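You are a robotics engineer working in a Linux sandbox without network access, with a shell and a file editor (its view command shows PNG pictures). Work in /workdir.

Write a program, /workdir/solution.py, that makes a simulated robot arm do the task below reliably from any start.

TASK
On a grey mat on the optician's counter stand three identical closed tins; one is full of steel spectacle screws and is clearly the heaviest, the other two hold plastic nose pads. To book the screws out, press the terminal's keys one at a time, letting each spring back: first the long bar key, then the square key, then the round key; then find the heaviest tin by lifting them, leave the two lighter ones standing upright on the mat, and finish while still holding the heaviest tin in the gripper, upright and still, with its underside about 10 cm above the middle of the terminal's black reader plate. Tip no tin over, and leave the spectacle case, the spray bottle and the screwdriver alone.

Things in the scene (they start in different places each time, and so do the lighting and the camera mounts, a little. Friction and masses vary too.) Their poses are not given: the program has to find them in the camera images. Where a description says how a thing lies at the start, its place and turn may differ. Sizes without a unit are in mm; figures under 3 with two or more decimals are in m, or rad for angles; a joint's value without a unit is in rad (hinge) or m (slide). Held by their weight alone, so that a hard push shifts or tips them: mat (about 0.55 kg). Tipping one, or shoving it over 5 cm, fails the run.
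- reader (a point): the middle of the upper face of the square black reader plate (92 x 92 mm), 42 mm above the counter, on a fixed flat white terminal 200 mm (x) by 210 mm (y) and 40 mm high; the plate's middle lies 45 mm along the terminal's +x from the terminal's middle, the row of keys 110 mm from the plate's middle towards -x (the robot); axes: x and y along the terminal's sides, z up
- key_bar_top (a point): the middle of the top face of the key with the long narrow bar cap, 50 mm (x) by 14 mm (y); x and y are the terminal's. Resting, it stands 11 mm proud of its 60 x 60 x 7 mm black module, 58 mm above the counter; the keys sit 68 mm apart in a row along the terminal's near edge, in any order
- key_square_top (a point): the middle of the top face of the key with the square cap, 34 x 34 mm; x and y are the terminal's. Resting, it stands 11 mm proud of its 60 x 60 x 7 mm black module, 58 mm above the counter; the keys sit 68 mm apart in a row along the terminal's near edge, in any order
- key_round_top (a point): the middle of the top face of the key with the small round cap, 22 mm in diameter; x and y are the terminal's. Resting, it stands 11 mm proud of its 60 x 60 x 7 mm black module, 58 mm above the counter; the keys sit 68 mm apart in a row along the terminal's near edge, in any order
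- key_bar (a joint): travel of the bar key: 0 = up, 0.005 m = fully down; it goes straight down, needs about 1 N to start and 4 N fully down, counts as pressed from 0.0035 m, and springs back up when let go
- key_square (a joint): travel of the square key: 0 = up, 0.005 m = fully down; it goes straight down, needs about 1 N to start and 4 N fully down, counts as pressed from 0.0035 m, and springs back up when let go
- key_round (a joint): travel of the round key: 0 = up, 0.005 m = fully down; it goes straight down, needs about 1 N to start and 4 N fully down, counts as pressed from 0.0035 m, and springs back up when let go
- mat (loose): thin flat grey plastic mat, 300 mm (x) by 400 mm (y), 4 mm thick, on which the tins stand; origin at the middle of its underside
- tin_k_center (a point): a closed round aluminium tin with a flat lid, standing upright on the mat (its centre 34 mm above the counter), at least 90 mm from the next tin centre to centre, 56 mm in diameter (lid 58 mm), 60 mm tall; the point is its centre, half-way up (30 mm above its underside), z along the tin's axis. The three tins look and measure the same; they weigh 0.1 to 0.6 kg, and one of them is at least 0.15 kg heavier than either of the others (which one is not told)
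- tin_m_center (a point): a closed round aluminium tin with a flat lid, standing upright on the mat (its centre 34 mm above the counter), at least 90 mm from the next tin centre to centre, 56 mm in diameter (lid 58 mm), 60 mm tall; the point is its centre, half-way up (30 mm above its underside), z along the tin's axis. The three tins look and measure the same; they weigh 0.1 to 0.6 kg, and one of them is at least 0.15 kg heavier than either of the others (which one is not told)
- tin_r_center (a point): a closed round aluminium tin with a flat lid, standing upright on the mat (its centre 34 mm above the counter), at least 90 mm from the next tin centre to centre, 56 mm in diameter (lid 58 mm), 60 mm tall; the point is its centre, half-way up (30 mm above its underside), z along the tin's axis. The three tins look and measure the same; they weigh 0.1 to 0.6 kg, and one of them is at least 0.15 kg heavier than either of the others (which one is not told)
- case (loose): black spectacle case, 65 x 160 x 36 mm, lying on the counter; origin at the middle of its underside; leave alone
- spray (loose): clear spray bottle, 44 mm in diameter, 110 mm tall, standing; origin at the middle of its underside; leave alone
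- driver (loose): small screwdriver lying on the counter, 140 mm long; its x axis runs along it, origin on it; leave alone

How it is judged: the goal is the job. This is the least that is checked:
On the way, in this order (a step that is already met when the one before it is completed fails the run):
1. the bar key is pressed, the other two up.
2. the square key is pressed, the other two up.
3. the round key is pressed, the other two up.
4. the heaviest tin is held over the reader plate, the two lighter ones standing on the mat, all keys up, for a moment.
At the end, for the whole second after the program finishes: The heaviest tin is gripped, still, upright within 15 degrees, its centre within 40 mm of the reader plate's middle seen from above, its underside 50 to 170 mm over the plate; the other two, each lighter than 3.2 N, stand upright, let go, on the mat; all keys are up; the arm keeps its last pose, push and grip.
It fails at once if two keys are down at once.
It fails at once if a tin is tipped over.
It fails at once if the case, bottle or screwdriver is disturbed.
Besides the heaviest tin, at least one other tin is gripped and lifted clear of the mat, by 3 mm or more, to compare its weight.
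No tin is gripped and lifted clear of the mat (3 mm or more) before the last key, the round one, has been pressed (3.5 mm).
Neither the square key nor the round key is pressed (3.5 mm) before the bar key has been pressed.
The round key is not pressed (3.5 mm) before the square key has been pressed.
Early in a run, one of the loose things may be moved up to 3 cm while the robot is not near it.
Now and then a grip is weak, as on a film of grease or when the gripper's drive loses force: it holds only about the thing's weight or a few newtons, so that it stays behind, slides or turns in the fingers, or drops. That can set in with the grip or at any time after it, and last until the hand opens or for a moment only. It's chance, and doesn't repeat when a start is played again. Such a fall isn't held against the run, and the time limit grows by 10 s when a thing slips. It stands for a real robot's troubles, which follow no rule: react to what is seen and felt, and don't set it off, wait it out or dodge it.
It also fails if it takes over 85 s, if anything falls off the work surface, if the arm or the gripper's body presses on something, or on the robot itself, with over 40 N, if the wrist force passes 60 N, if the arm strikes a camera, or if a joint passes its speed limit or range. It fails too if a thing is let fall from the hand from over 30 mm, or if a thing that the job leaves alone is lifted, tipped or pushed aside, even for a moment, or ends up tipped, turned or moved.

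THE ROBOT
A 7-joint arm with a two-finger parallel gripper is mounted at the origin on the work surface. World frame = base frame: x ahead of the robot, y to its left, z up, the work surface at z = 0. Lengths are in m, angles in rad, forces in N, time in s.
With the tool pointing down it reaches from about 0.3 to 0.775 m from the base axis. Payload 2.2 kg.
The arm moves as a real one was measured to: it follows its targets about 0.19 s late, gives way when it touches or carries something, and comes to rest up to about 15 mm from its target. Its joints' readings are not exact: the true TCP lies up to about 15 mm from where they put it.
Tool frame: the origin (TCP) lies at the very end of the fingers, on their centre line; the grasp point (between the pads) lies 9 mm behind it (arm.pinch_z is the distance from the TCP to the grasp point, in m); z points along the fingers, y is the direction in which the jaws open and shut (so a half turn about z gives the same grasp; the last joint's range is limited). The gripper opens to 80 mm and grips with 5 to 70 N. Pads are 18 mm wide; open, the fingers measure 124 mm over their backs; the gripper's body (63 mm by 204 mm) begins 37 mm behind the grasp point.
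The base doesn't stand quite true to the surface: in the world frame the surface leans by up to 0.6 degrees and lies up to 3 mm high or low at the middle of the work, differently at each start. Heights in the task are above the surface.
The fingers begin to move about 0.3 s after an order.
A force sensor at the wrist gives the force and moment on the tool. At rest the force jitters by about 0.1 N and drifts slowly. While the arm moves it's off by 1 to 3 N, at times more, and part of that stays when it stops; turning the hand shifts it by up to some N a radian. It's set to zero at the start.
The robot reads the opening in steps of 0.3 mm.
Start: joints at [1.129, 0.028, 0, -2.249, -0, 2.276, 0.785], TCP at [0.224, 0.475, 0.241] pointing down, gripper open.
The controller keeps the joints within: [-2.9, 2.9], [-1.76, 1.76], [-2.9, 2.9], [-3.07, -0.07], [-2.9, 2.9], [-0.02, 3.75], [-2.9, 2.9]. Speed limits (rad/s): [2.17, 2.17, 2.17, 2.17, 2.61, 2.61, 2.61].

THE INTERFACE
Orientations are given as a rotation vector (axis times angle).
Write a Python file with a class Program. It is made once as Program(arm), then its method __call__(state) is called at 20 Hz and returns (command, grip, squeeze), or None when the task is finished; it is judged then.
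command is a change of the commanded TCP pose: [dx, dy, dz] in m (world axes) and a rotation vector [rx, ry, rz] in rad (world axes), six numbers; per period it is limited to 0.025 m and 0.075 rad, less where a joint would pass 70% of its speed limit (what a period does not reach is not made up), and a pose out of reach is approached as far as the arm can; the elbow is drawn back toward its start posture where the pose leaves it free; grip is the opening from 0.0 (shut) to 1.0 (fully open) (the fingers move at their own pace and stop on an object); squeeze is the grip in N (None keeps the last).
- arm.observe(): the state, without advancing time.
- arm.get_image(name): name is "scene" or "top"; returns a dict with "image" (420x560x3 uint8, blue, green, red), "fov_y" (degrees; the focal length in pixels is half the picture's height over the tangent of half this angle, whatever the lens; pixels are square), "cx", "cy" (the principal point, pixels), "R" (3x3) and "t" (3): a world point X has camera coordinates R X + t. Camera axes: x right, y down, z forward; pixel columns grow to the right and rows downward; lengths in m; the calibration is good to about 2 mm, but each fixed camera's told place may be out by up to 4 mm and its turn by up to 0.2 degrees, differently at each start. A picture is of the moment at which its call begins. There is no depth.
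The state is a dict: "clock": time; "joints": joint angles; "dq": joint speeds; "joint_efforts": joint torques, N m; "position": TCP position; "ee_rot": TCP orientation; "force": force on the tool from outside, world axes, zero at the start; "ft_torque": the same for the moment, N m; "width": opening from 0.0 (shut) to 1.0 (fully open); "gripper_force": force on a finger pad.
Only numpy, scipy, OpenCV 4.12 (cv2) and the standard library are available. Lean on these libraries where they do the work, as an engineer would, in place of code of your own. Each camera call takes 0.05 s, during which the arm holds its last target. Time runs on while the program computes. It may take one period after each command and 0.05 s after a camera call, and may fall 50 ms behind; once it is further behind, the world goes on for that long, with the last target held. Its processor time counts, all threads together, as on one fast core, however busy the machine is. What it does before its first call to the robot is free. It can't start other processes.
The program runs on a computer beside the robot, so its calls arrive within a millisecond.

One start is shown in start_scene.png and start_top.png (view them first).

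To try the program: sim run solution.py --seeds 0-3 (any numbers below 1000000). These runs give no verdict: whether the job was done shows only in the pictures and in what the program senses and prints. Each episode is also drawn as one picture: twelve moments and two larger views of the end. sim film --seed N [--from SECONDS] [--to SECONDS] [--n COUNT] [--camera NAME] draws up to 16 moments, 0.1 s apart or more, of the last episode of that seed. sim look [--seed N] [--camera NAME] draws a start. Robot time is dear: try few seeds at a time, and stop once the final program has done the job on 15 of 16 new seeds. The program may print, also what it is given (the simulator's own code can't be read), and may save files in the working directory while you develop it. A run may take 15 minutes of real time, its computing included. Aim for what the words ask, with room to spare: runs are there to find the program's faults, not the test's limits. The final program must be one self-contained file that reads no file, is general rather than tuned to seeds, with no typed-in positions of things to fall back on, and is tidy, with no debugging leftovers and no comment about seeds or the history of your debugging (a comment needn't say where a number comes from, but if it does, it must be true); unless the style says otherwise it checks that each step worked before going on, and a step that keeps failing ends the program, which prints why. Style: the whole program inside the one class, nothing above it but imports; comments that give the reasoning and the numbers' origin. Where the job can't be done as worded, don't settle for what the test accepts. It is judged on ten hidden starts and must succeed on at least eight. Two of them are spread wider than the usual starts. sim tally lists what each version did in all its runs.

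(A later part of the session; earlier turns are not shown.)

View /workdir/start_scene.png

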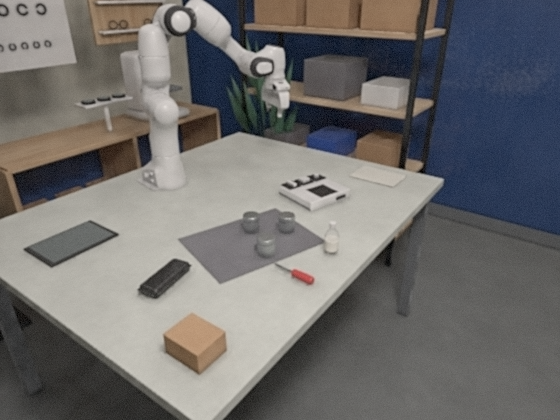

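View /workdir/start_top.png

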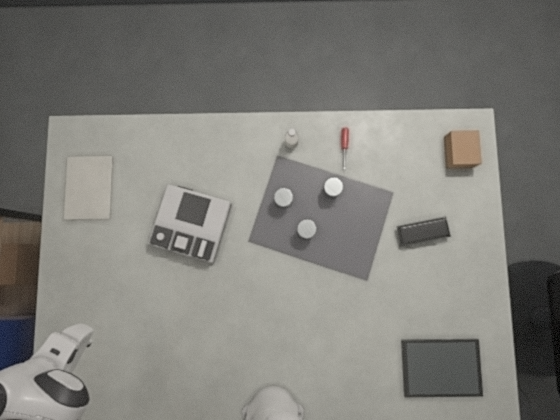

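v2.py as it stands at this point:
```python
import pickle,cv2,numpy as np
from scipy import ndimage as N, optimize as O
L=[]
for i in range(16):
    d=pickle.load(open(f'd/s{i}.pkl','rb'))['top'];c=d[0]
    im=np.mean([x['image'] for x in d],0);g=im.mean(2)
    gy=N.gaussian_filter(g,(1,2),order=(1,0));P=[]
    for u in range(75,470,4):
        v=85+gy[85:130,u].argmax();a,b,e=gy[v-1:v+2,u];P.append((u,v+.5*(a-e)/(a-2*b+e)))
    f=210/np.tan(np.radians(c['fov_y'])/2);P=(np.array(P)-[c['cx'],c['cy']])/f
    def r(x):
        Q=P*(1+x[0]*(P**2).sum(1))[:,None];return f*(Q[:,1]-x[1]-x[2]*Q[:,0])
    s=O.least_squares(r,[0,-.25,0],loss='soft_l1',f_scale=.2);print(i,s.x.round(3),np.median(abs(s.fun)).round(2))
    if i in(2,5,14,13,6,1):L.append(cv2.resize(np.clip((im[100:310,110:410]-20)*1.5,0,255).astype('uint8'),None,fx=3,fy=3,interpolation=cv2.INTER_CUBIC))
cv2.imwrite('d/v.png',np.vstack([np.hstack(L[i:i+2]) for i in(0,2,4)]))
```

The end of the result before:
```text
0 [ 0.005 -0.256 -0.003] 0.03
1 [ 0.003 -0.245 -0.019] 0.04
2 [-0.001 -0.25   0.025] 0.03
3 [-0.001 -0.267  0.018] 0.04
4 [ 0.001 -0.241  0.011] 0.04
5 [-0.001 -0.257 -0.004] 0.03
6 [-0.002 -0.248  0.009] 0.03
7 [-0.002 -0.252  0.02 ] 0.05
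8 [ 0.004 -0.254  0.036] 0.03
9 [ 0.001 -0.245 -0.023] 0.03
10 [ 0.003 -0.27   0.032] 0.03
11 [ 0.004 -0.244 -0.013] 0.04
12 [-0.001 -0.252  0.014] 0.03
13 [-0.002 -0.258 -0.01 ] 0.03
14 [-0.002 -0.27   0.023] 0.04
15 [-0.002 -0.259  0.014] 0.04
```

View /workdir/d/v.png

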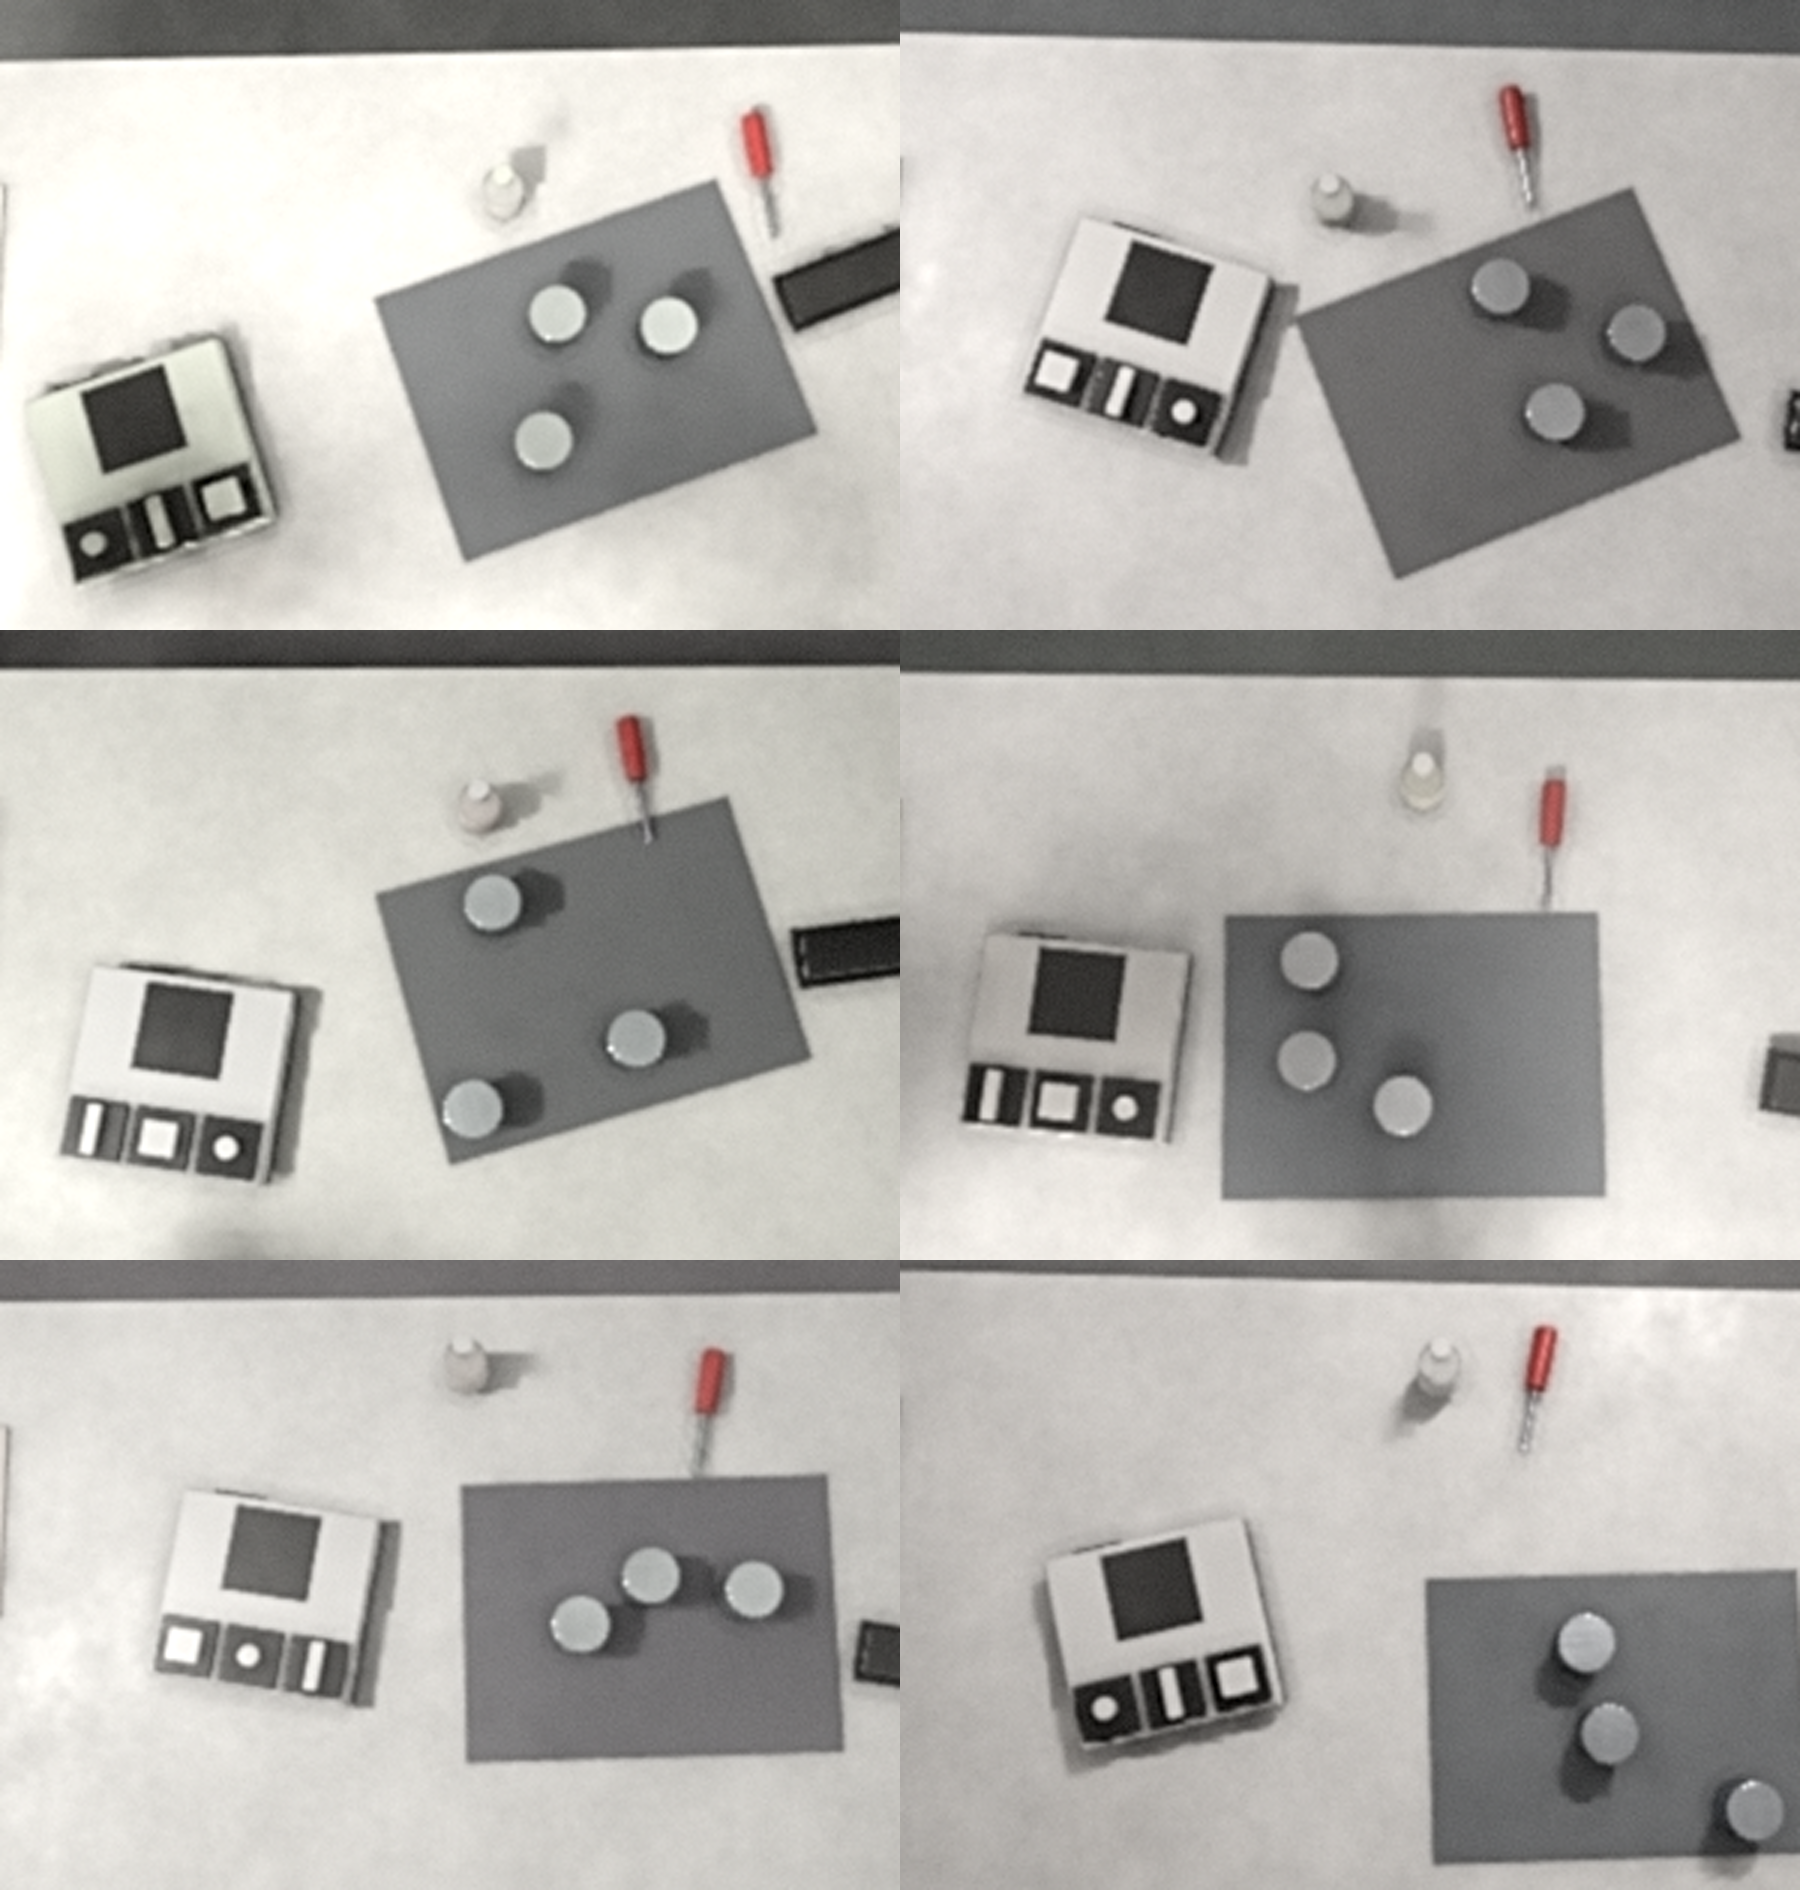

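```bash
cd /workdir; cat > solution.py <<'E'
from itertools import permutations
from types import SimpleNamespace

import cv2
import numpy as np
from scipy import ndimage, optimize
from scipy.spatial.transform import Rotation


class Program:
    """Press bar, square and round; weigh the three tins; hold the heaviest over the reader.

    The top camera finds the things. The joints may misplace the TCP by 15 mm, more than the
    11 mm by which the open jaws clear a lid, so at the terminal and again at the mat the
    finger pads are shown to that same camera, and heights are taken by touch.
    The job is one generator that yields a command per period.
    """

    # Sizes from the task, in m.
    PLATE_Z, MODULE_Z, KEY_Z, KEY_TRAVEL = 0.042, 0.047, 0.058, 0.005
    PLATE_X, KEY_X, KEY_YS = 0.045, -0.065, (-0.068, 0.0, 0.068)
    TERMINAL_HALF, MAT_HALF, MAT_Z = (0.100, 0.105), (0.150, 0.200), 0.004
    TIN_HEIGHT, LID_RADIUS = 0.060, 0.029
    BOTTLE_HEIGHT, BOTTLE_RADIUS = 0.110, 0.022
    OPENING, BODY_HALF, FINGERS_HALF = 0.080, (0.032, 0.102), (0.011, 0.062)
    PERIOD = 0.05

    # The map of the counter covers the arm's reach; its cells are finer than a pixel (3 mm).
    CELL = 0.002
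    MAP = np.stack(np.meshgrid(np.arange(0.15, 0.95, CELL), np.arange(-0.65, 0.65, CELL),
                               indexing="ij"), axis=-1)

    # Fingertips 30 mm above a tin's underside: the pads hold it above its centre, so it hangs
    # upright, and the gripper's body (46 mm behind the tips) clears the lid by 16 mm.
    GRIP_HEIGHT = 0.030
    # Two pads at 40 N carry 0.6 kg four times over at a friction coefficient of 0.3.
    SQUEEZE = 40.0
    # Well clear of the mat even when the arm sags, yet a harmless fall.
    WEIGH_LIFT = 0.020
    # Share of a circle that must show as an edge for it to count as a lid.
    LID_SCORE = 0.5

    def __init__(self, arm):
        self.arm = arm
        self.state = arm.observe()
        self.goal = self.state["position"].copy()   # where the joints should put the TCP
        self.trim = np.zeros(3)                     # added to it against friction and sag
        self.turn = Rotation.from_rotvec(self.state["ee_rot"])
        self.sent = self.home = (self.goal.copy(), self.turn)
        self.offset = np.zeros(3)                   # TCP by the joints minus TCP among the things
        self.grip = 1.0
        self.job = self.run()

    def __call__(self, state):
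        self.state = state
        try:
            next(self.job)
        except StopIteration:
            return None
        except RuntimeError as reason:
            print(f"Stopped: {reason}")
            return None
        target = self.goal + self.trim
        command = np.r_[target - self.sent[0], (self.turn * self.sent[1].inv()).as_rotvec()]
        self.sent = (target, self.turn)
        return command, self.grip, self.SQUEEZE

    # ---------------------------------------------------------------- the job

    def run(self):
        self.find_terminal(self.photograph())
        yield from self.calibrate(np.mean(list(self.keys.values()), axis=0))
        for name in ("bar", "square", "round"):
            yield from self.press(name)
        self.terminal_offset = self.offset.copy()

        # The loose things are located only now, as one of them may be moved early on.
        places = yield from self.survey()
        self.tins = [SimpleNamespace(base=place, weight=None) for place in places]
        self.tins.sort(key=lambda tin: -np.linalg.norm(tin.base[:2] - self.reader))
        middle = np.mean(places, axis=0)
        yield from self.feel_lid(min(places, key=lambda place: np.linalg.norm(place - middle)))
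        yield from self.calibrate(middle[:2])
        self.mat_offset = self.offset.copy()

        tin = yield from self.find_heaviest()
        for _ in range(4):
            if not self.holding():
                yield from self.grasp(tin)
            if (yield from self.present(tin)):
                print("Done: the heaviest tin is held over the reader.")
                return
        raise RuntimeError("the heaviest tin keeps slipping from the hand")

    def press(self, name):
        """Push one key to its stop with the shut fingertips and let it spring back."""
        # A missed cap shows as a contact without travel; then try half a fingertip aside.
        for aside in ((0, 0), (0, 0.008), (0, -0.008), (0.008, 0), (-0.008, 0)):
            top = np.r_[self.keys[name] + self.rotate(aside, self.terminal[2]), self.KEY_Z]
            yield from self.move(top + self.offset + [0, 0, 0.022], self.down(self.terminal[2]))
            yield from self.settle()
            # 7 N: the 4 N of a key fully down plus the sensor's 3 N of error in motion.
            heights, pushes = yield from self.descend(self.goal[2] - 0.055, 0.025, 7.0)
            travel = self.contact_height(heights, pushes) - heights[-1]
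            pressed = pushes[-1] > 7.0 and travel > 0.003
            if pressed:
                self.set_height_offset(heights[-1] - (self.KEY_Z - self.KEY_TRAVEL))
            loaded = self.state["force"][2]
            yield from self.move_to_height(self.KEY_Z + self.offset[2] + 0.022)
            yield from self.wait(0.15)
            if pressed and loaded - self.state["force"][2] > 4.0:
                print(f"The {name} key went down {1000 * travel:.1f} mm and is released.")
                return
        raise RuntimeError(f"the {name} key does not go down")

    def survey(self):
        """Locate mat, bottle and tins; if the arm hides a tin, look again from the start pose."""
        for _ in range(3):
            view = self.photograph()
            self.find_mat(view)
            places = self.find_tins(view)
            if len(places) == 3:
                self.find_bottle(view, places)
                return places
            yield from self.move_to_height(self.home[0][2])
            yield from self.move(*self.home)
            yield from self.wait(0.3)
        raise RuntimeError("three upright tins are not to be seen")

    def relocate(self):
        """Find the tins anew; they keep their identities by the smallest total shift."""
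        places = yield from self.survey()
        known = np.array([tin.base for tin in self.tins])
        order = min(permutations(places),
                    key=lambda p: np.sqrt(np.linalg.norm(p - known, axis=1)).sum())
        for tin, place in zip(self.tins, order):
            tin.base = place

    def feel_lid(self, base):
        """Take the height at the mat, where lean and joint errors differ from the terminal's."""
        lid = base + self.offset + [0, 0, self.TIN_HEIGHT]
        yield from self.travel(lid + [0, 0, 0.018], self.down(self.choose_yaw(base)))
        yield from self.settle(0.004)
        heights, pushes = yield from self.descend(lid[2] - 0.025, 0.025, 3.0)
        if pushes[-1] < 3.0:
            raise RuntimeError("no lid is felt where one was seen")
        self.set_height_offset(heights[-1])

    def find_heaviest(self):
        """Weigh all three. The last one stays in the hand if it is the winner."""
        for _ in range(8):
            tin = next(tin for tin in self.tins if tin.weight is None)
            yield from self.grasp(tin)
            yield from self.weigh(tin)
            if self.winner() is tin:
                return tin
            if not (yield from self.put_down(tin)):
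                print("The tin slipped, so its weight does not count.")
                tin.weight = None
            if self.winner():
                return self.winner()
            if all(tin.weight is not None for tin in self.tins):
                for tin in sorted(self.tins, key=lambda tin: tin.weight)[1:]:
                    tin.weight = None
        raise RuntimeError("no tin weighs in as clearly the heaviest")

    def winner(self):
        """The tin that leads by over half the promised 0.15 kg (1.47 N), if there is one."""
        if any(tin.weight is None for tin in self.tins):
            return None
        second, first = sorted(self.tins, key=lambda tin: tin.weight)[1:]
        return first if first.weight - second.weight > 0.8 else None

    def grasp(self, tin):
        """Shut the jaws on a tin, noting on the way what the sensor reads with the hand empty."""
        for _ in range(3):
            for place in self.find_tins(self.photograph(1)):
                if 0.006 < np.linalg.norm(place - tin.base) < 0.045:
                    tin.base = place
            on_terminal = tin.base[2] > self.MAT_Z
            self.offset = self.terminal_offset if on_terminal else self.mat_offset
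            spot = tin.base + self.offset + [0, 0, self.GRIP_HEIGHT]
            above = tin.base + self.offset + [0, 0, self.TIN_HEIGHT + 0.018]
            yield from self.travel(above, self.down(self.choose_yaw(tin.base)))
            yield from self.settle()
            _, pushes = yield from self.descend(spot[2], 0.06, 6.0)
            if pushes[-1] < 6.0:
                yield from self.settle()
                # The fingers start 0.3 s after the order: time enough to read the sensor.
                self.grip = 0.0
                self.tare = yield from self.mean_force(0.3)
                yield from self.wait_for_fingers()
                if self.holding():
                    self.grip_z = self.state["position"][2]
                    self.grip_width = self.state["width"]
                    return
            print("The grasp missed; looking again.")
            yield from self.release(above[2])
            yield from self.relocate()
        raise RuntimeError("a tin cannot be grasped")

    def weigh(self, tin):
        yield from self.move_to_height(self.goal[2] + self.WEIGH_LIFT + 0.005, 0.7)
        yield from self.wait(0.5)
        weight = self.tare - (yield from self.mean_force(0.5))
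        print(f"A tin weighs {weight:.2f} N.")
        # The lightest tin possible weighs 0.98 N; under half of that, none hangs in the hand.
        tin.weight = weight if self.holding() and weight > 0.45 else None

    def put_down(self, tin):
        """Lower the tin until it stands and let go. True if it had really hung in the air."""
        hung = False
        if self.holding():
            load = max(self.tare - self.state["force"][2], 0.0)
            heights, pushes = yield from self.descend(self.grip_z - 0.010, 0.03, load + 1.0)
            hung = heights[0] - self.contact_height(heights, pushes) > 0.005
        yield from self.release(self.grip_z - self.GRIP_HEIGHT + self.TIN_HEIGHT + 0.022)
        return hung and tin.weight is not None

    def release(self, clear_height):
        self.grip = 1.0
        yield from self.wait_for_fingers()
        yield from self.move_to_height(clear_height)
        yield from self.wait(0.15)

    def present(self, tin):
        """Carry the tin to 10 cm over the reader. False if it was lost on the way."""
        final = np.r_[self.reader, self.PLATE_Z + 0.100 + self.GRIP_HEIGHT] + self.terminal_offset
        for _ in self.carry(final):
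            if self.state["width"] * self.OPENING < 0.045:
                break
            yield
        else:
            load = self.tare - (yield from self.mean_force(0.3))
            if self.holding() and load > tin.weight - 2.0:
                return True
        print("The tin slipped from the hand; looking for it.")
        yield from self.release(self.home[0][2])
        yield from self.relocate()
        return False

    def carry(self, final):
        # The hand turns with the base, which keeps the last joint where it is.
        swing = self.azimuth(final) - self.azimuth(self.goal)
        yield from self.move_to_height(final[2])
        yield from self.move(final, Rotation.from_euler("z", swing) * self.turn)
        yield from self.settle(0.004)

    def holding(self):
        """The jaws are told to shut, but stand about a tin's width (56 mm) apart."""
        return self.grip == 0.0 and 0.050 < self.state["width"] * self.OPENING < 0.062

    def choose_yaw(self, base):
        """Turn the jaws away from the other tins, and the hand's body away from the bottle."""
        yaws = self.azimuth(base) + np.linspace(-1.6, 1.6, 65)

        def shortfall(point, half, radius, wanted):
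            gaps = [self.box_distance(point[:2], (*base[:2], yaw), half) - radius for yaw in yaws]
            return (np.maximum(wanted - np.array(gaps), 0.0) / wanted) ** 2

        cost = 2 * shortfall(self.bottle, self.BODY_HALF, self.BOTTLE_RADIUS, 0.04)
        for other in self.tins:
            if np.linalg.norm(other.base - base) > self.LID_RADIUS:
                cost += shortfall(other.base, self.FINGERS_HALF, self.LID_RADIUS, 0.025)
        # Case and screwdriver lie around the mat, so the fingers had best stay over it.
        for side in (-1, 1):
            tips = [base[:2] + self.rotate((0, side * self.FINGERS_HALF[1]), yaw) for yaw in yaws]
            cost += 5 * np.clip(self.box_distance(np.array(tips), self.mat, self.MAT_HALF), 0, 0.03)
        # Other things being equal, turn little.
        yaw_now = self.azimuth(self.turn.apply([1, 0, 0]))
        return yaws[np.argmin(cost + 0.03 * np.abs(yaws - yaw_now))]

    # ---------------------------------------------------------------- hand-eye offset

    def calibrate(self, near):
        """Measure the sideways offset close to a place, from the pads seen open and shut."""
        view = self.photograph(1)
        spot = self.find_backdrop(view, near)
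        for attempt in range(3):
            # The wrist hides the fingers until they lean some 0.7 rad from the line of sight.
            yaw = 0.5 * self.azimuth(spot)
            sight = spot - view.eye
            lean = np.arctan2(self.rotate(sight[:2], -yaw)[0], -sight[2])
            turn = self.down(yaw, 0.8 + 0.1 * attempt + lean)
            if self.goal[2] < spot[2]:
                yield from self.move_to_height(spot[2] + self.offset[2] - 0.02)
            yield from self.move(spot + self.offset, turn)
            yield from self.wait(0.5)
            first = self.photograph(2)
            self.grip = 1.0 - self.grip
            yield from self.wait_for_fingers()
            second = self.photograph(2)
            ray = self.find_pads(first, second)
            if ray is not None:
                self.slope = ray / ray[2]
                told = second.state["position"]
                self.offset = told - view.eye - self.slope * (told[2] - self.offset[2] - view.eye[2])
                return
            self.grip = 1.0 - self.grip
            yield from self.wait_for_fingers()
        raise RuntimeError("the finger pads are not to be seen")

    def set_height_offset(self, height_offset):
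        """The camera placed the TCP on a ray; a height found by touch slides it along that ray."""
        self.offset = self.offset + self.slope * (height_offset - self.offset[2])

    def find_backdrop(self, view, near):
        """The nearest point at which the black pads will have nothing dark behind them."""
        height = self.BOTTLE_HEIGHT + 0.03
        plan = self.sample(view, self.MAP, height)
        darkest = cv2.erode(cv2.blur(plan, (5, 5)), np.ones((75, 45), np.uint8))
        # Nearer than 0.52 m, the leaning hand would fold the elbow up towards its limit.
        reach = np.linalg.norm(self.MAP, axis=-1)
        cost = (np.linalg.norm(self.MAP - near, axis=-1) + 0.3 * (darkest < 0.45 * np.median(plan))
                + ((reach < 0.52) | (reach > 0.70)))
        cost += 0.3 * (self.box_distance(self.project_down(view, self.MAP, height, self.PLATE_Z),
                                         self.terminal, (0.13, 0.17)) < 0)
        return np.r_[self.MAP[np.unravel_index(cost.argmin(), cost.shape)], height]

    def find_pads(self, first, second):
        """The camera's ray to the true TCP, or None.

        Only the fingers move between the two views, so their difference is free of the
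        background. It is matched with the difference that the joint readings predict.
        """
        zoom, size, search = 4, 72, 11   # 11 px is 30 mm: joint and camera errors together
        centre = self.project(second, second.state["position"])
        seen, drawn = [], []
        for view in (first, second):
            tcp, turn = view.state["position"], Rotation.from_rotvec(view.state["ee_rot"])
            middle = self.project(view, tcp)
            patch = cv2.getRectSubPix(view.grey, (size, size), tuple(middle))
            seen.append(cv2.resize(np.log(patch + 5), None, fx=zoom, fy=zoom,
                                   interpolation=cv2.INTER_CUBIC))
            canvas = np.zeros_like(seen[-1])
            gap = view.state["width"] * self.OPENING / 2
            for side in (-1, 1):
                corners = [(x, side * (gap + y), z)
                           for x in (-0.009, 0.009) for y in (0, 0.008) for z in (-0.018, 0)]
                pixels = zoom * (self.project(view, tcp + turn.apply(corners)) - middle + size / 2)
                cv2.fillConvexPoly(canvas, cv2.convexHull(np.int32(pixels)), -1.0)
            drawn.append(cv2.GaussianBlur(canvas, (0, 0), 0.8 * zoom))
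        margin = zoom * search
        model = (drawn[1] - drawn[0])[margin:-margin, margin:-margin]
        _, score, _, peak = cv2.minMaxLoc(
            cv2.matchTemplate(seen[1] - seen[0], model, cv2.TM_CCOEFF_NORMED))
        if score < 0.55:
            return None
        pixel = centre + (np.array(peak) - margin) / zoom
        return view.R.T @ np.r_[(pixel - view.centre) / view.focal, 1.0]

    # ---------------------------------------------------------------- seeing

    def photograph(self, frames=3):
        """A grey top view, averaged over some frames against the noise, with its geometry."""
        shots = [self.arm.get_image("top") for _ in range(frames)]
        grey = np.mean([cv2.cvtColor(np.float32(s["image"]), cv2.COLOR_BGR2GRAY) for s in shots], 0)
        shot = shots[0]
        return SimpleNamespace(
            grey=grey, R=shot["R"], eye=-shot["R"].T @ shot["t"], state=self.arm.observe(),
            centre=np.array([shot["cx"], shot["cy"]]),
            focal=len(grey) / 2 / np.tan(np.radians(shot["fov_y"]) / 2))

    @staticmethod
    def project(view, points):
        local = (points - view.eye) @ view.R.T
        return view.focal * local[..., :2] / local[..., 2:] + view.centre

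    @staticmethod
    def project_down(view, xy, height, lower):
        """What lies at the lower height behind points at the given one, as the camera looks."""
        return view.eye[:2] + (xy - view.eye[:2]) * (view.eye[2] - lower) / (view.eye[2] - height)

    def sample(self, view, grid, height):
        """The picture on a level grid of points: shapes at that height appear true to size."""
        pixels = self.project(view, np.dstack([grid, np.full(grid.shape[:2], height)]))
        return cv2.remap(view.grey, np.float32(pixels), None, cv2.INTER_LINEAR,
                         borderMode=cv2.BORDER_REPLICATE)

    def match_shape(self, view, height, shade, radius, yaws, step):
        """Pose (x, y, yaw) and correlation of a flat pattern, shade(points in its own frame)."""
        cell = step * self.CELL
        plan = cv2.GaussianBlur(self.sample(view, self.MAP[::step, ::step], height), (0, 0), 0.8)
        half = round(radius / cell)
        local = self.square_grid(half, cell)
        plan = cv2.copyMakeBorder(plan, *[half] * 4, cv2.BORDER_CONSTANT, value=float(np.median(plan)))
        found = []
        for yaw in yaws:
            model = np.float32(shade(self.rotate(local, -yaw)))
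            _, score, _, (col, row) = cv2.minMaxLoc(
                cv2.matchTemplate(plan, model, cv2.TM_CCOEFF_NORMED))
            found.append((score, *self.MAP[row * step, col * step], yaw))
        pose = np.array(max(found)[1:])

        local = self.square_grid(2 * half, cell / 2)
        model = shade(local)
        fit = optimize.minimize(
            lambda p: -self.correlation(self.sample(view, p[:2] + self.rotate(local, p[2]), height),
                                        model),
            pose, method="Nelder-Mead",
            options={"initial_simplex": pose + np.vstack([np.zeros(3), np.diag([cell, cell, 0.04])]),
                     "xatol": 3e-4, "maxfev": 100})
        return fit.x, -fit.fun

    def find_terminal(self, view):
        """The terminal by its black plate and three black modules, then the caps' order."""
        def shade(points):
            distance = self.box_distance(points, (self.PLATE_X, 0, 0), (0.046, 0.046))
            for y in self.KEY_YS:
                module = self.box_distance(points, (self.KEY_X, y, 0), (0.030, 0.030))
                distance = np.minimum(distance, np.maximum(module, -0.018 - module))
            return np.clip(distance / 0.003, -1, 1)

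        # The keys face the robot, which leaves half a turn to search.
        self.terminal, score = self.match_shape(
            view, (self.PLATE_Z + self.MODULE_Z) / 2, shade, 0.13, np.arange(-1.6, 1.6, 0.08), 2)
        if score < 0.5:
            raise RuntimeError("the terminal is not to be seen")
        origin, yaw = self.terminal[:2], self.terminal[2]
        self.reader = origin + self.rotate((self.PLATE_X, 0), yaw)
        slots = [origin + self.rotate((self.KEY_X, y), yaw) for y in self.KEY_YS]

        local = self.square_grid(24, 0.001)
        caps = {"bar": self.box_distance(local, (0, 0, 0), (0.025, 0.007)),
                "square": self.box_distance(local, (0, 0, 0), (0.017, 0.017)),
                "round": np.linalg.norm(local, axis=-1) - 0.011}
        likeness = []
        for slot in slots:
            patch = self.sample(view, slot + self.rotate(local, yaw), self.KEY_Z)
            likeness.append([self.correlation(patch, np.clip(-cap / 0.003, -1, 1))
                             for cap in caps.values()])
        rows, columns = optimize.linear_sum_assignment(likeness, maximize=True)
        if np.array(likeness)[rows, columns].min() < 0.4:
            raise RuntimeError("the key caps cannot be told apart")
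        self.keys = {list(caps)[column]: slots[row] for row, column in zip(rows, columns)}

    def find_mat(self, view):
        self.mat, _ = self.match_shape(
            view, self.MAT_Z,
            lambda points: np.clip(self.box_distance(points, (0, 0, 0), self.MAT_HALF) / 0.006, -1, 1),
            0.25, np.arange(-1.6, 1.6, 0.1), 5)

    def ring_score(self, view, height, radius, signed=True):
        """For each map cell, the share of a circle around it that runs along an edge.

        Lids range from white to nearly the mat's grey, so an edge's direction counts and its
        strength does not. Signed, the inside must be the brighter, which rules out shadows.
        """
        plan = cv2.GaussianBlur(self.sample(view, self.MAP, height), (0, 0), 0.8)
        gx, gy = np.gradient(plan)
        norm = np.sqrt(gx ** 2 + gy ** 2 + 1.5 ** 2)   # slopes under 1.5 grey levels are noise
        gx, gy = gx / norm, gy / norm
        local = self.square_grid(round(radius / self.CELL) + 3, self.CELL)
        distance = np.linalg.norm(local, axis=-1) + 1e-9
        ring = np.exp(-0.5 * ((distance - radius) / 0.0015) ** 2)
        ux, uy = local[..., 0] / distance, local[..., 1] / distance
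        terms = ([(gx, -ux), (gy, -uy)] if signed else
                 [(gx * gx - gy * gy, ux * ux - uy * uy), (2 * gx * gy, 2 * ux * uy)])
        return sum(cv2.filter2D(field, -1, kernel * ring / ring.sum()) for field, kernel in terms)

    def find_tins(self, view):
        """The undersides of up to three upright tins; a dropped one may be on the terminal."""
        on_terminal = self.box_distance(self.MAP, self.terminal, self.TERMINAL_HALF) < 0
        score = np.where(on_terminal,
                         self.ring_score(view, self.PLATE_Z + self.TIN_HEIGHT, self.LID_RADIUS),
                         self.ring_score(view, self.MAT_Z + self.TIN_HEIGHT, self.LID_RADIUS))
        places = []
        while len(places) < 3 and score.max() > self.LID_SCORE:
            peak = np.unravel_index(score.argmax(), score.shape)
            close = np.linalg.norm(self.MAP - self.MAP[peak], axis=-1) < 0.05
            weights = np.maximum(score[close] - 0.8 * score[peak], 0)
            places.append(np.r_[np.average(self.MAP[close], axis=0, weights=weights),
                                self.PLATE_Z if on_terminal[peak] else self.MAT_Z])
            score[close] = 0
        return places

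    def find_bottle(self, view, tins):
        """The bottle alone is tall enough to meet the hand's body: a faint ring, a white cap."""
        body = self.ring_score(view, 0.05, self.BOTTLE_RADIUS, signed=False)
        cap = self.ring_score(view, self.BOTTLE_HEIGHT, 0.010)
        score = ndimage.maximum_filter(body, 5) + cap
        score[self.box_distance(self.MAP, self.terminal, self.TERMINAL_HALF) < 0.02] = 0
        for place in tins:
            score[np.linalg.norm(self.MAP - place[:2], axis=-1) < 0.05] = 0
        self.bottle = self.MAP[np.unravel_index(score.argmax(), score.shape)]

    # ---------------------------------------------------------------- moving and feeling

    def move(self, position, turn, duration=0.0):
        """A smooth straight move, slow enough that the controller never clips a command."""
        start, first = self.goal.copy(), self.turn
        swing = (turn * first.inv()).as_rotvec()
        base_swing = self.azimuth(position) - self.azimuth(start)
        wrist_swing = np.linalg.norm(swing - [0, 0, base_swing])
        distance = np.linalg.norm(position - start)
        # The profile peaks at 1.5 times these mean speeds; the root keeps it under 1.5 m/s^2.
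        duration = max(duration, distance / 0.3, 2 * np.sqrt(distance), abs(base_swing) / 0.75,
                       wrist_swing / 0.9, np.linalg.norm(swing) / 0.9)
        steps = int(duration / self.PERIOD) + 1
        for u in np.arange(1, steps + 1) / steps:
            share = u * u * (3 - 2 * u)
            self.goal = start + share * (position - start)
            self.turn = Rotation.from_rotvec(share * swing) * first
            yield

    def move_to_height(self, height, duration=0.0):
        yield from self.move(np.r_[self.goal[:2], height], self.turn, duration)

    def travel(self, position, turn):
        """Move above lid height, and above the bottle if the hand's body could sweep it."""
        path = np.linspace(self.goal, position, 20) - self.offset
        sweep = np.hypot(*self.BODY_HALF) + self.BOTTLE_RADIUS + 0.03
        if np.linalg.norm(path[:, :2] - self.bottle, axis=1).min() < sweep:
            height = self.BOTTLE_HEIGHT + self.offset[2] + 0.02
            if self.goal[2] < height:
                yield from self.move_to_height(height)
            yield from self.move(np.r_[position[:2], height], turn)
        yield from self.move(position, turn)

    def wait(self, duration):
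        for _ in range(round(duration / self.PERIOD)):
            yield

    def correct(self, axes):
        """Integrate the position error; 12% a period is stable with the arm's 0.19 s of lag."""
        error = (self.goal - self.state["position"]) * axes
        self.trim = np.clip(self.trim + 0.12 * error, -0.025, 0.025)
        return np.linalg.norm(error)

    def settle(self, tolerance=0.002):
        """Let the arm catch up, then trim away what friction leaves of the way."""
        yield from self.wait(0.3)
        for _ in range(30):
            if self.correct([1, 1, 0.6]) < tolerance:
                return
            yield
        if np.linalg.norm(self.goal - self.state["position"]) > 0.010:
            raise RuntimeError("the arm does not reach its target")

    def mean_force(self, duration):
        readings = []
        for _ in self.wait(duration):
            yield
            readings.append(self.state["force"][2])
        return np.mean(readings)

    def descend(self, floor, speed, limit):
        """Go straight down to a height or until pushed back; returns heights and pushes felt."""
        zero = yield from self.mean_force(0.15)
        heights, pushes = [], []
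        while True:
            heights.append(self.state["position"][2])
            pushes.append(self.state["force"][2] - zero)
            if pushes[-1] > limit or self.goal[2] <= floor:
                return np.array(heights), np.array(pushes)
            if pushes[-1] < 1.0:
                self.correct([1, 1, 0])
            self.goal[2] = max(self.goal[2] - speed * self.PERIOD, floor)
            yield

    @staticmethod
    def contact_height(heights, pushes):
        """The last height of a descent at which the push was still within the sensor's noise."""
        free = np.flatnonzero(pushes < 0.8)
        return heights[free[-1] if len(free) else 0]

    def wait_for_fingers(self):
        """Until the fingers, which start 0.3 s late, have stood still for two periods."""
        yield from self.wait(0.4)
        widths = []
        while len(widths) < 3 or (np.ptp(widths[-3:]) > 0.01 and len(widths) < 40):
            widths.append(self.state["width"])
            yield

    # ---------------------------------------------------------------- geometry

    @staticmethod
    def down(yaw, lean=0.0):
        """Fingers down, the jaws across the yaw direction, the tips leaning out along it."""
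        return Rotation.from_euler("xyz", [np.pi, -lean, yaw])

    @staticmethod
    def azimuth(point):
        return np.arctan2(point[1], point[0])

    @staticmethod
    def rotate(points, angle):
        cos, sin = np.cos(angle), np.sin(angle)
        return np.asarray(points) @ np.array([[cos, sin], [-sin, cos]])

    @staticmethod
    def square_grid(half, cell):
        axis = np.arange(-half, half + 1) * cell
        return np.stack(np.meshgrid(axis, axis, indexing="ij"), axis=-1)

    @staticmethod
    def correlation(a, b):
        return np.corrcoef(a.ravel(), b.ravel())[0, 1]

    def box_distance(self, points, pose, half):
        """Distance from a rectangle at pose (x, y, yaw); negative inside it."""
        excess = np.abs(self.rotate(points - np.array(pose[:2]), -pose[2])) - half
        x, y = excess[..., 0], excess[..., 1]
        return np.hypot(np.maximum(x, 0), np.maximum(y, 0)) + np.minimum(np.maximum(x, y), 0)
E
cat > tv.py <<'E'
import pickle,cv2,numpy as np,time,sys
from solution import Program
class A:
    def __init__(s,d): s.d=d;s.i=0
    def observe(s): return dict(position=np.zeros(3),ee_rot=np.zeros(3))
    def get_image(s,n): s.i+=1;return s.d[n][s.i%4]
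def peaks(p,s,n):
    o=[]
    for _ in range(n):
        k=np.unravel_index(s.argmax(),s.shape);o.append(round(float(s[k]),2));s[np.linalg.norm(p.MAP-p.MAP[k],axis=-1)<.05]=0
    return o
loc={}
def prof(f,e,a):
    if e=='return' and f.f_code.co_name in('find_terminal','find_bottle'): loc[f.f_code.co_name]=dict(f.f_locals)
L=[];a=int(sys.argv[1]);b=int(sys.argv[2])
for i in range(a,b):
    p=Program(A(pickle.load(open(f'd/s{i}.pkl','rb'))));v=p.photograph()
    sys.setprofile(prof)
    T=[time.process_time()];p.find_terminal(v);T+=[time.process_time()];p.find_mat(v);T+=[time.process_time()];t=p.find_tins(v);T+=[time.process_time()];p.find_bottle(v,t);T+=[time.process_time()]
    sys.setprofile(None)
    lk=np.sort(loc['find_terminal']['likeness'],1)
    print(i,np.diff(T).round(2),p.terminal.round(2),round(loc['find_terminal']['score'],2),lk[:,2].round(2),lk[:,1].round(2),peaks(p,p.ring_score(v,.064,.029),5),peaks(p,loc['find_bottle']['score'],2),p.bottle.round(2))
    im=cv2.cvtColor(cv2.resize(v.grey,None,fx=2,fy=2).astype('uint8'),cv2.COLOR_GRAY2BGR)
    P=lambda x,z:tuple(np.int32(p.project(v,np.r_[x[:2],z])*2+1))
    for n,k in p.keys.items(): cv2.circle(im,P(k,.058),2,(0,0,255),-1);cv2.putText(im,n[0],P(k-[.08,-.01],.058),0,1,(0,0,255),2)
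    cv2.circle(im,P(p.reader,.042),3,(0,255,0),-1);cv2.circle(im,P(p.bottle,.06),22,(255,0,0),2)
    for k in t: cv2.circle(im,P(k,.064),21,(0,255,0),2)
    cv2.polylines(im,[np.array([P(p.mat[:2]+p.rotate(np.multiply(c,p.MAT_HALF),p.mat[2]),.004) for c in[(1,1),(1,-1),(-1,-1),(-1,1)]])],True,(0,255,255),1)
    L.append(cv2.resize(im[180:680,180:980],(480,300),interpolation=cv2.INTER_AREA))
cv2.imwrite('d/v.png',np.vstack([np.hstack(L[i:i+4]) for i in range(0,len(L),4)]))
E
OMP_NUM_THREADS=1 OPENBLAS_NUM_THREADS=1 python3 tv.py 0 16
```

View /workdir/d/v.png

```text
0 [0.11 0.04 0.09 0.07] [ 0.51  0.13 -0.34] 0.77 [0.99 0.99 0.97] [0.54 0.58 0.52] [0.99, 0.99, 0.99, 0.61, 0.58] [1.41, 0.85] [0.8  0.01]
1 [0.12 0.03 0.07 0.07] [0.49 0.35 0.31] 0.84 [0.96 0.97 0.97] [0.5  0.57 0.55] [0.99, 0.99, 0.99, 0.75, 0.58] [1.2, 0.96] [ 0.77 -0.02]
2 [0.11 0.04 0.07 0.07] [ 0.62  0.24 -0.29] 0.8 [0.98 0.97 0.98] [0.58 0.52 0.54] [0.97, 0.97, 0.97, 0.58, 0.58] [1.24, 0.97] [0.76 0.05]
3 [0.12 0.04 0.08 0.07] [0.49 0.3  0.05] 0.74 [0.92 0.96 0.95] [0.52 0.56 0.54] [0.98, 0.98, 0.97, 0.57, 0.56] [1.38, 0.87] [ 0.76 -0.02]
4 [0.11 0.03 0.07 0.07] [ 0.57  0.2  -0.3 ] 0.87 [0.95 0.95 0.96] [0.54 0.51 0.58] [1.0, 0.99, 0.99, 0.69, 0.59] [1.36, 0.87] [ 0.77 -0.  ]
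5 [0.11 0.04 0.07 0.07] [ 0.5   0.31 -0.16] 0.76 [0.98 0.99 0.95] [0.55 0.56 0.51] [0.99, 0.98, 0.98, 0.63, 0.57] [1.16, 0.92] [ 0.77 -0.  ]
6 [0.12 0.03 0.07 0.07] [ 0.54  0.31 -0.09] 0.85 [0.98 0.94 0.94] [0.6  0.51 0.53] [0.99, 0.99, 0.98, 0.58, 0.57] [1.39, 0.77] [ 0.82 -0.05]
7 [0.12 0.04 0.08 0.07] [ 0.48  0.38 -0.2 ] 0.79 [0.95 0.93 0.93] [0.54 0.51 0.53] [0.99, 0.99, 0.99, 0.66, 0.6] [1.19, 0.92] [ 0.82 -0.07]
8 [0.12 0.04 0.07 0.07] [0.61 0.22 0.19] 0.87 [0.96 0.97 0.92] [0.55 0.61 0.49] [0.99, 0.98, 0.98, 0.63, 0.59] [1.34, 0.82] [ 0.8  -0.06]
9 [0.12 0.03 0.06 0.07] [0.53 0.29 0.19] 0.78 [0.99 0.99 0.94] [0.54 0.54 0.5 ] [0.99, 0.98, 0.97, 0.56, 0.55] [1.22, 0.98] [ 0.76 -0.02]
10 [0.11 0.03 0.06 0.07] [ 0.5   0.29 -0.26] 0.78 [0.97 0.98 0.98] [0.58 0.56 0.54] [0.99, 0.99, 0.99, 0.66, 0.65] [1.43, 0.99] [0.8  0.01]
11 [0.12 0.04 0.06 0.07] [ 0.42  0.32 -0.34] 0.84 [0.96 0.93 0.92] [0.59 0.53 0.5 ] [0.99, 0.99, 0.98, 0.61, 0.57] [1.32, 0.84] [ 0.79 -0.02]
12 [0.12 0.04 0.07 0.07] [ 0.48  0.38 -0.24] 0.81 [0.91 0.87 0.88] [0.52 0.47 0.57] [0.99, 0.99, 0.99, 0.63, 0.57] [1.39, 0.88] [0.78 0.02]
13 [0.12 0.03 0.07 0.07] [ 0.61  0.24 -0.17] 0.76 [0.98 0.98 0.97] [0.54 0.53 0.58] [0.99, 0.99, 0.98, 0.58, 0.57] [1.06, 0.97] [0.86 0.02]
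14 [0.11 0.03 0.07 0.07] [0.55 0.22 0.25] 0.81 [0.93 0.95 0.96] [0.51 0.53 0.59] [0.98, 0.97, 0.97, 0.61, 0.57] [1.16, 0.82] [ 0.84 -0.06]
15 [0.11 0.03 0.07 0.07] [ 0.48  0.31 -0.33] 0.84 [0.93 0.94 0.94] [0.55 0.59 0.51] [0.99, 0.99, 0.99, 0.59, 0.58] [1.3, 0.93] [0.89 0.03]
```

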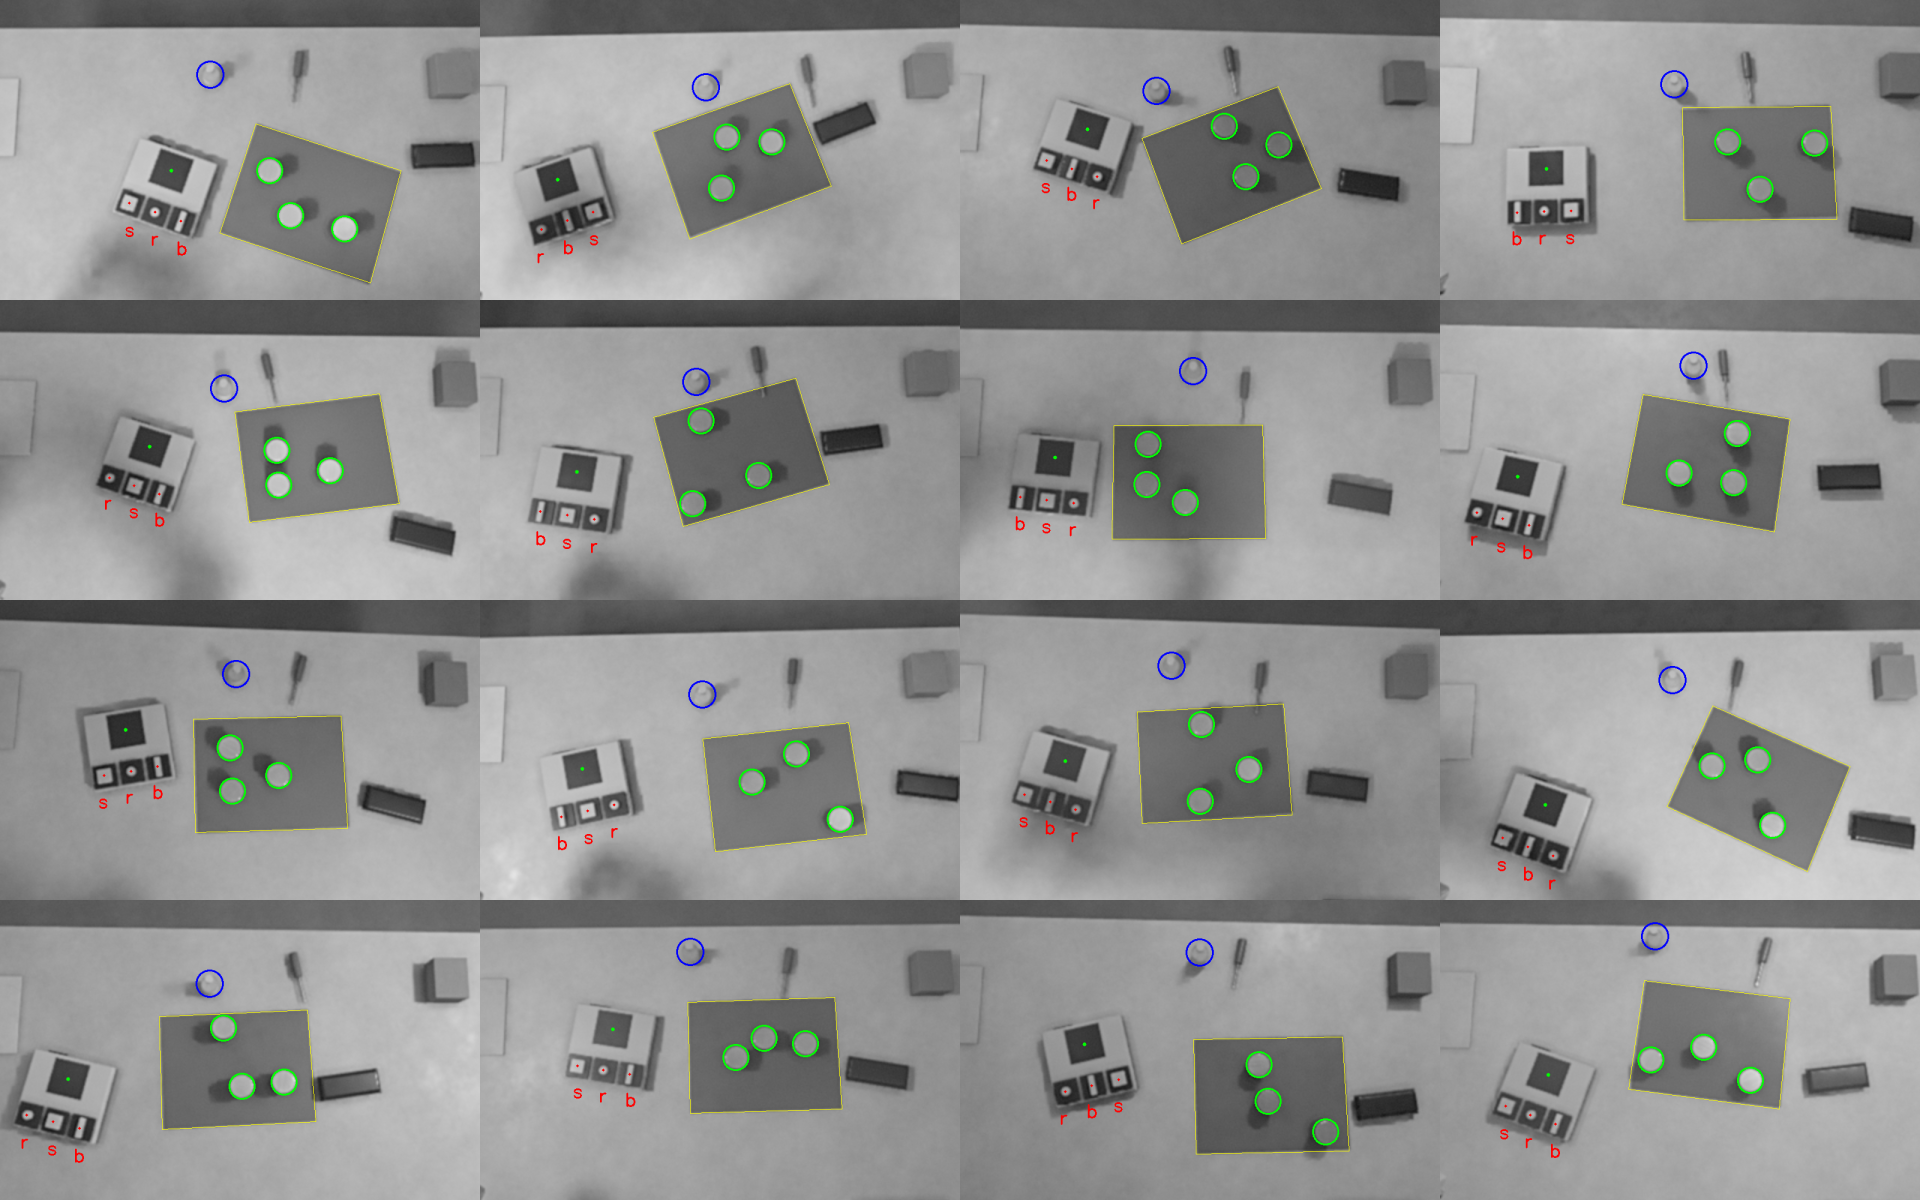

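```bash
cd /workdir; cat > ed.py <<'E'
def sub(*pairs):
    s=open('solution.py').read()
    for a,b in zip(pairs[::2],pairs[1::2]):
        assert s.count(a)==1,(s.count(a),a); s=s.replace(a,b)
    open('solution.py','w').write(s)
def between(a,b,new):
    s=open('solution.py').read();i=s.index(a);j=s.index(b,i);open('solution.py','w').write(s[:i]+new+s[j:])
E
python3 - <<'E'
from ed import *
sub('''    # Share of a circle that must show as an edge for it to count as a lid.
    LID_SCORE = 0.5
''','''    # Share of a circle that must show as an edge to count as a lid. In sample pictures lids
    # scored 0.97 and more, other things on the counter 0.75 at most.
    LID_SCORE = 0.88
''',
'''        for _ in range(3):
            view = self.photograph()
            self.find_mat(view)
            places = self.find_tins(view)
''','''        # With the arm out of the picture, a less perfect circle can be trusted.
        for least in (self.LID_SCORE, 0.8, 0.76):
            view = self.photograph()
            self.find_mat(view)
            places = self.find_tins(view, least)
''','self.find_tins(self.photograph(1))','self.find_tins(self.photograph(1), self.LID_SCORE)',
'def find_tins(self, view):','def find_tins(self, view, least):','score.max() > self.LID_SCORE','score.max() > least',
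'''        self.bottle = self.MAP[np.unravel_index(score.argmax(), score.shape)]
''','''        # It scored over 1.0 in sample pictures, look-alikes almost as much: avoid them all.
        self.bottle = self.MAP[score >= min(0.9, score.max())]
''',
'''        def shortfall(point, half, radius, wanted):
            gaps = [self.box_distance(point[:2], (*base[:2], yaw), half) - radius for yaw in yaws]
            return (np.maximum(wanted - np.array(gaps), 0.0) / wanted) ** 2
''','''        def shortfall(points, half, radius, wanted):
            gaps = [self.box_distance(points, (*base[:2], yaw), half).min() for yaw in yaws]
            return (np.maximum(wanted + radius - np.array(gaps), 0.0) / wanted) ** 2
''','shortfall(other.base,','shortfall(other.base[:2],',
'np.linalg.norm(path[:, :2] - self.bottle, axis=1).min()','np.linalg.norm(path[:, None, :2] - self.bottle, axis=-1).min()')
E
cat > wrap.txt <<'E'

import pickle as _pk
_Base=Program
class Program(_Base):
    def __init__(s,arm):
        super().__init__(arm); s.log=[]; s.pads=[]; s.last=None
    def find_pads(s,a,b):
        r=super().find_pads(a,b); s.pads.append((a,b,r)); return r
    def __call__(s,st):
        o=super().__call__(st)
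        g=s.job;n=[]
        while g is not None and hasattr(g,'gi_code'): n.append(g.gi_code.co_name); g=g.gi_yieldfrom
        s.log.append((st,s.goal.copy(),s.trim.copy(),'/'.join(n[1:])))
        if n[1:3]!=s.last and n[1:2]==['find_heaviest'] or n[1:2]!=(s.last or [])[:1]:
            print('   %.1f'%st['clock'],n[1:3],'off',(s.offset*1e3).round(1),'w %.1f'%(st['width']*80))
        s.last=n[1:3]
        if o is None or st['clock']>84 and len(s.log)%10==0:
            f='d/l_%d.pkl'%int(abs(s.terminal[0])*1e7); _pk.dump((s.log,s.pads),open(f,'wb')); print('LOG',f)
        return o
E
cat > go.sh <<'E'
cat solution.py wrap.txt > dev.py; sim run dev.py --seeds $1 | tee d/out.txt | grep -v LOG
awk '/^seed [0-9]+:/{s=$2;gsub(":","",s)} /LOG/{print "mv",$2,"d/log"s".pkl"}' d/out.txt | uniq | sh
E
cat > lg.py <<'E'
import pickle,sys,numpy as np
np.set_printoptions(suppress=True,linewidth=200)
log,_=pickle.load(open(f'd/log{sys.argv[1]}.pkl','rb'));a,b=map(float,sys.argv[2:4]);k=int(sys.argv[4]) if len(sys.argv)>4 else 1
F=lambda v,f:' '.join(f%x for x in v)
for st,g,t,n in log[::k]:
    if a<=st['clock']<=b: print('%.2f'%st['clock'],'gz %.1f z %.1f'%(g[2]*1e3,st['position'][2]*1e3),'e',F((st['position']-g)[:2]*1e3,'%.1f'),'F',F(st['force'],'%.1f'),'T',F(st['ft_torque'][:2],'%.3f'),'w %.1f %.0f'%(st['width']*80,st['gripper_force']),n[-24:])
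E
time sh go.sh 0
```

```text
seed 0: ran (8.1 s, 0.2 s of it while the program computed)
  peaks (forces smoothed over 0.04 s; joint_speed as a share of its limit): {'wrist_N': 1.6, 'joint_speed': 0.7}
  printed:
       0.0 ['calibrate', 'move'] off [0. 0. 0.] w 80.0
       3.7 ['press', 'move'] off [-2.6 -4.7  0. ] w 0.5
    Stopped: the arm does not reach its target
       6.8 [] off [-2.6 -4.7  0. ] w 0.5
seed 0 drawn, picture: /workdir/pics/film_18_0.png
1 run

real	0m5.851s
user	0m0.027s
sys	0m0.016s
```

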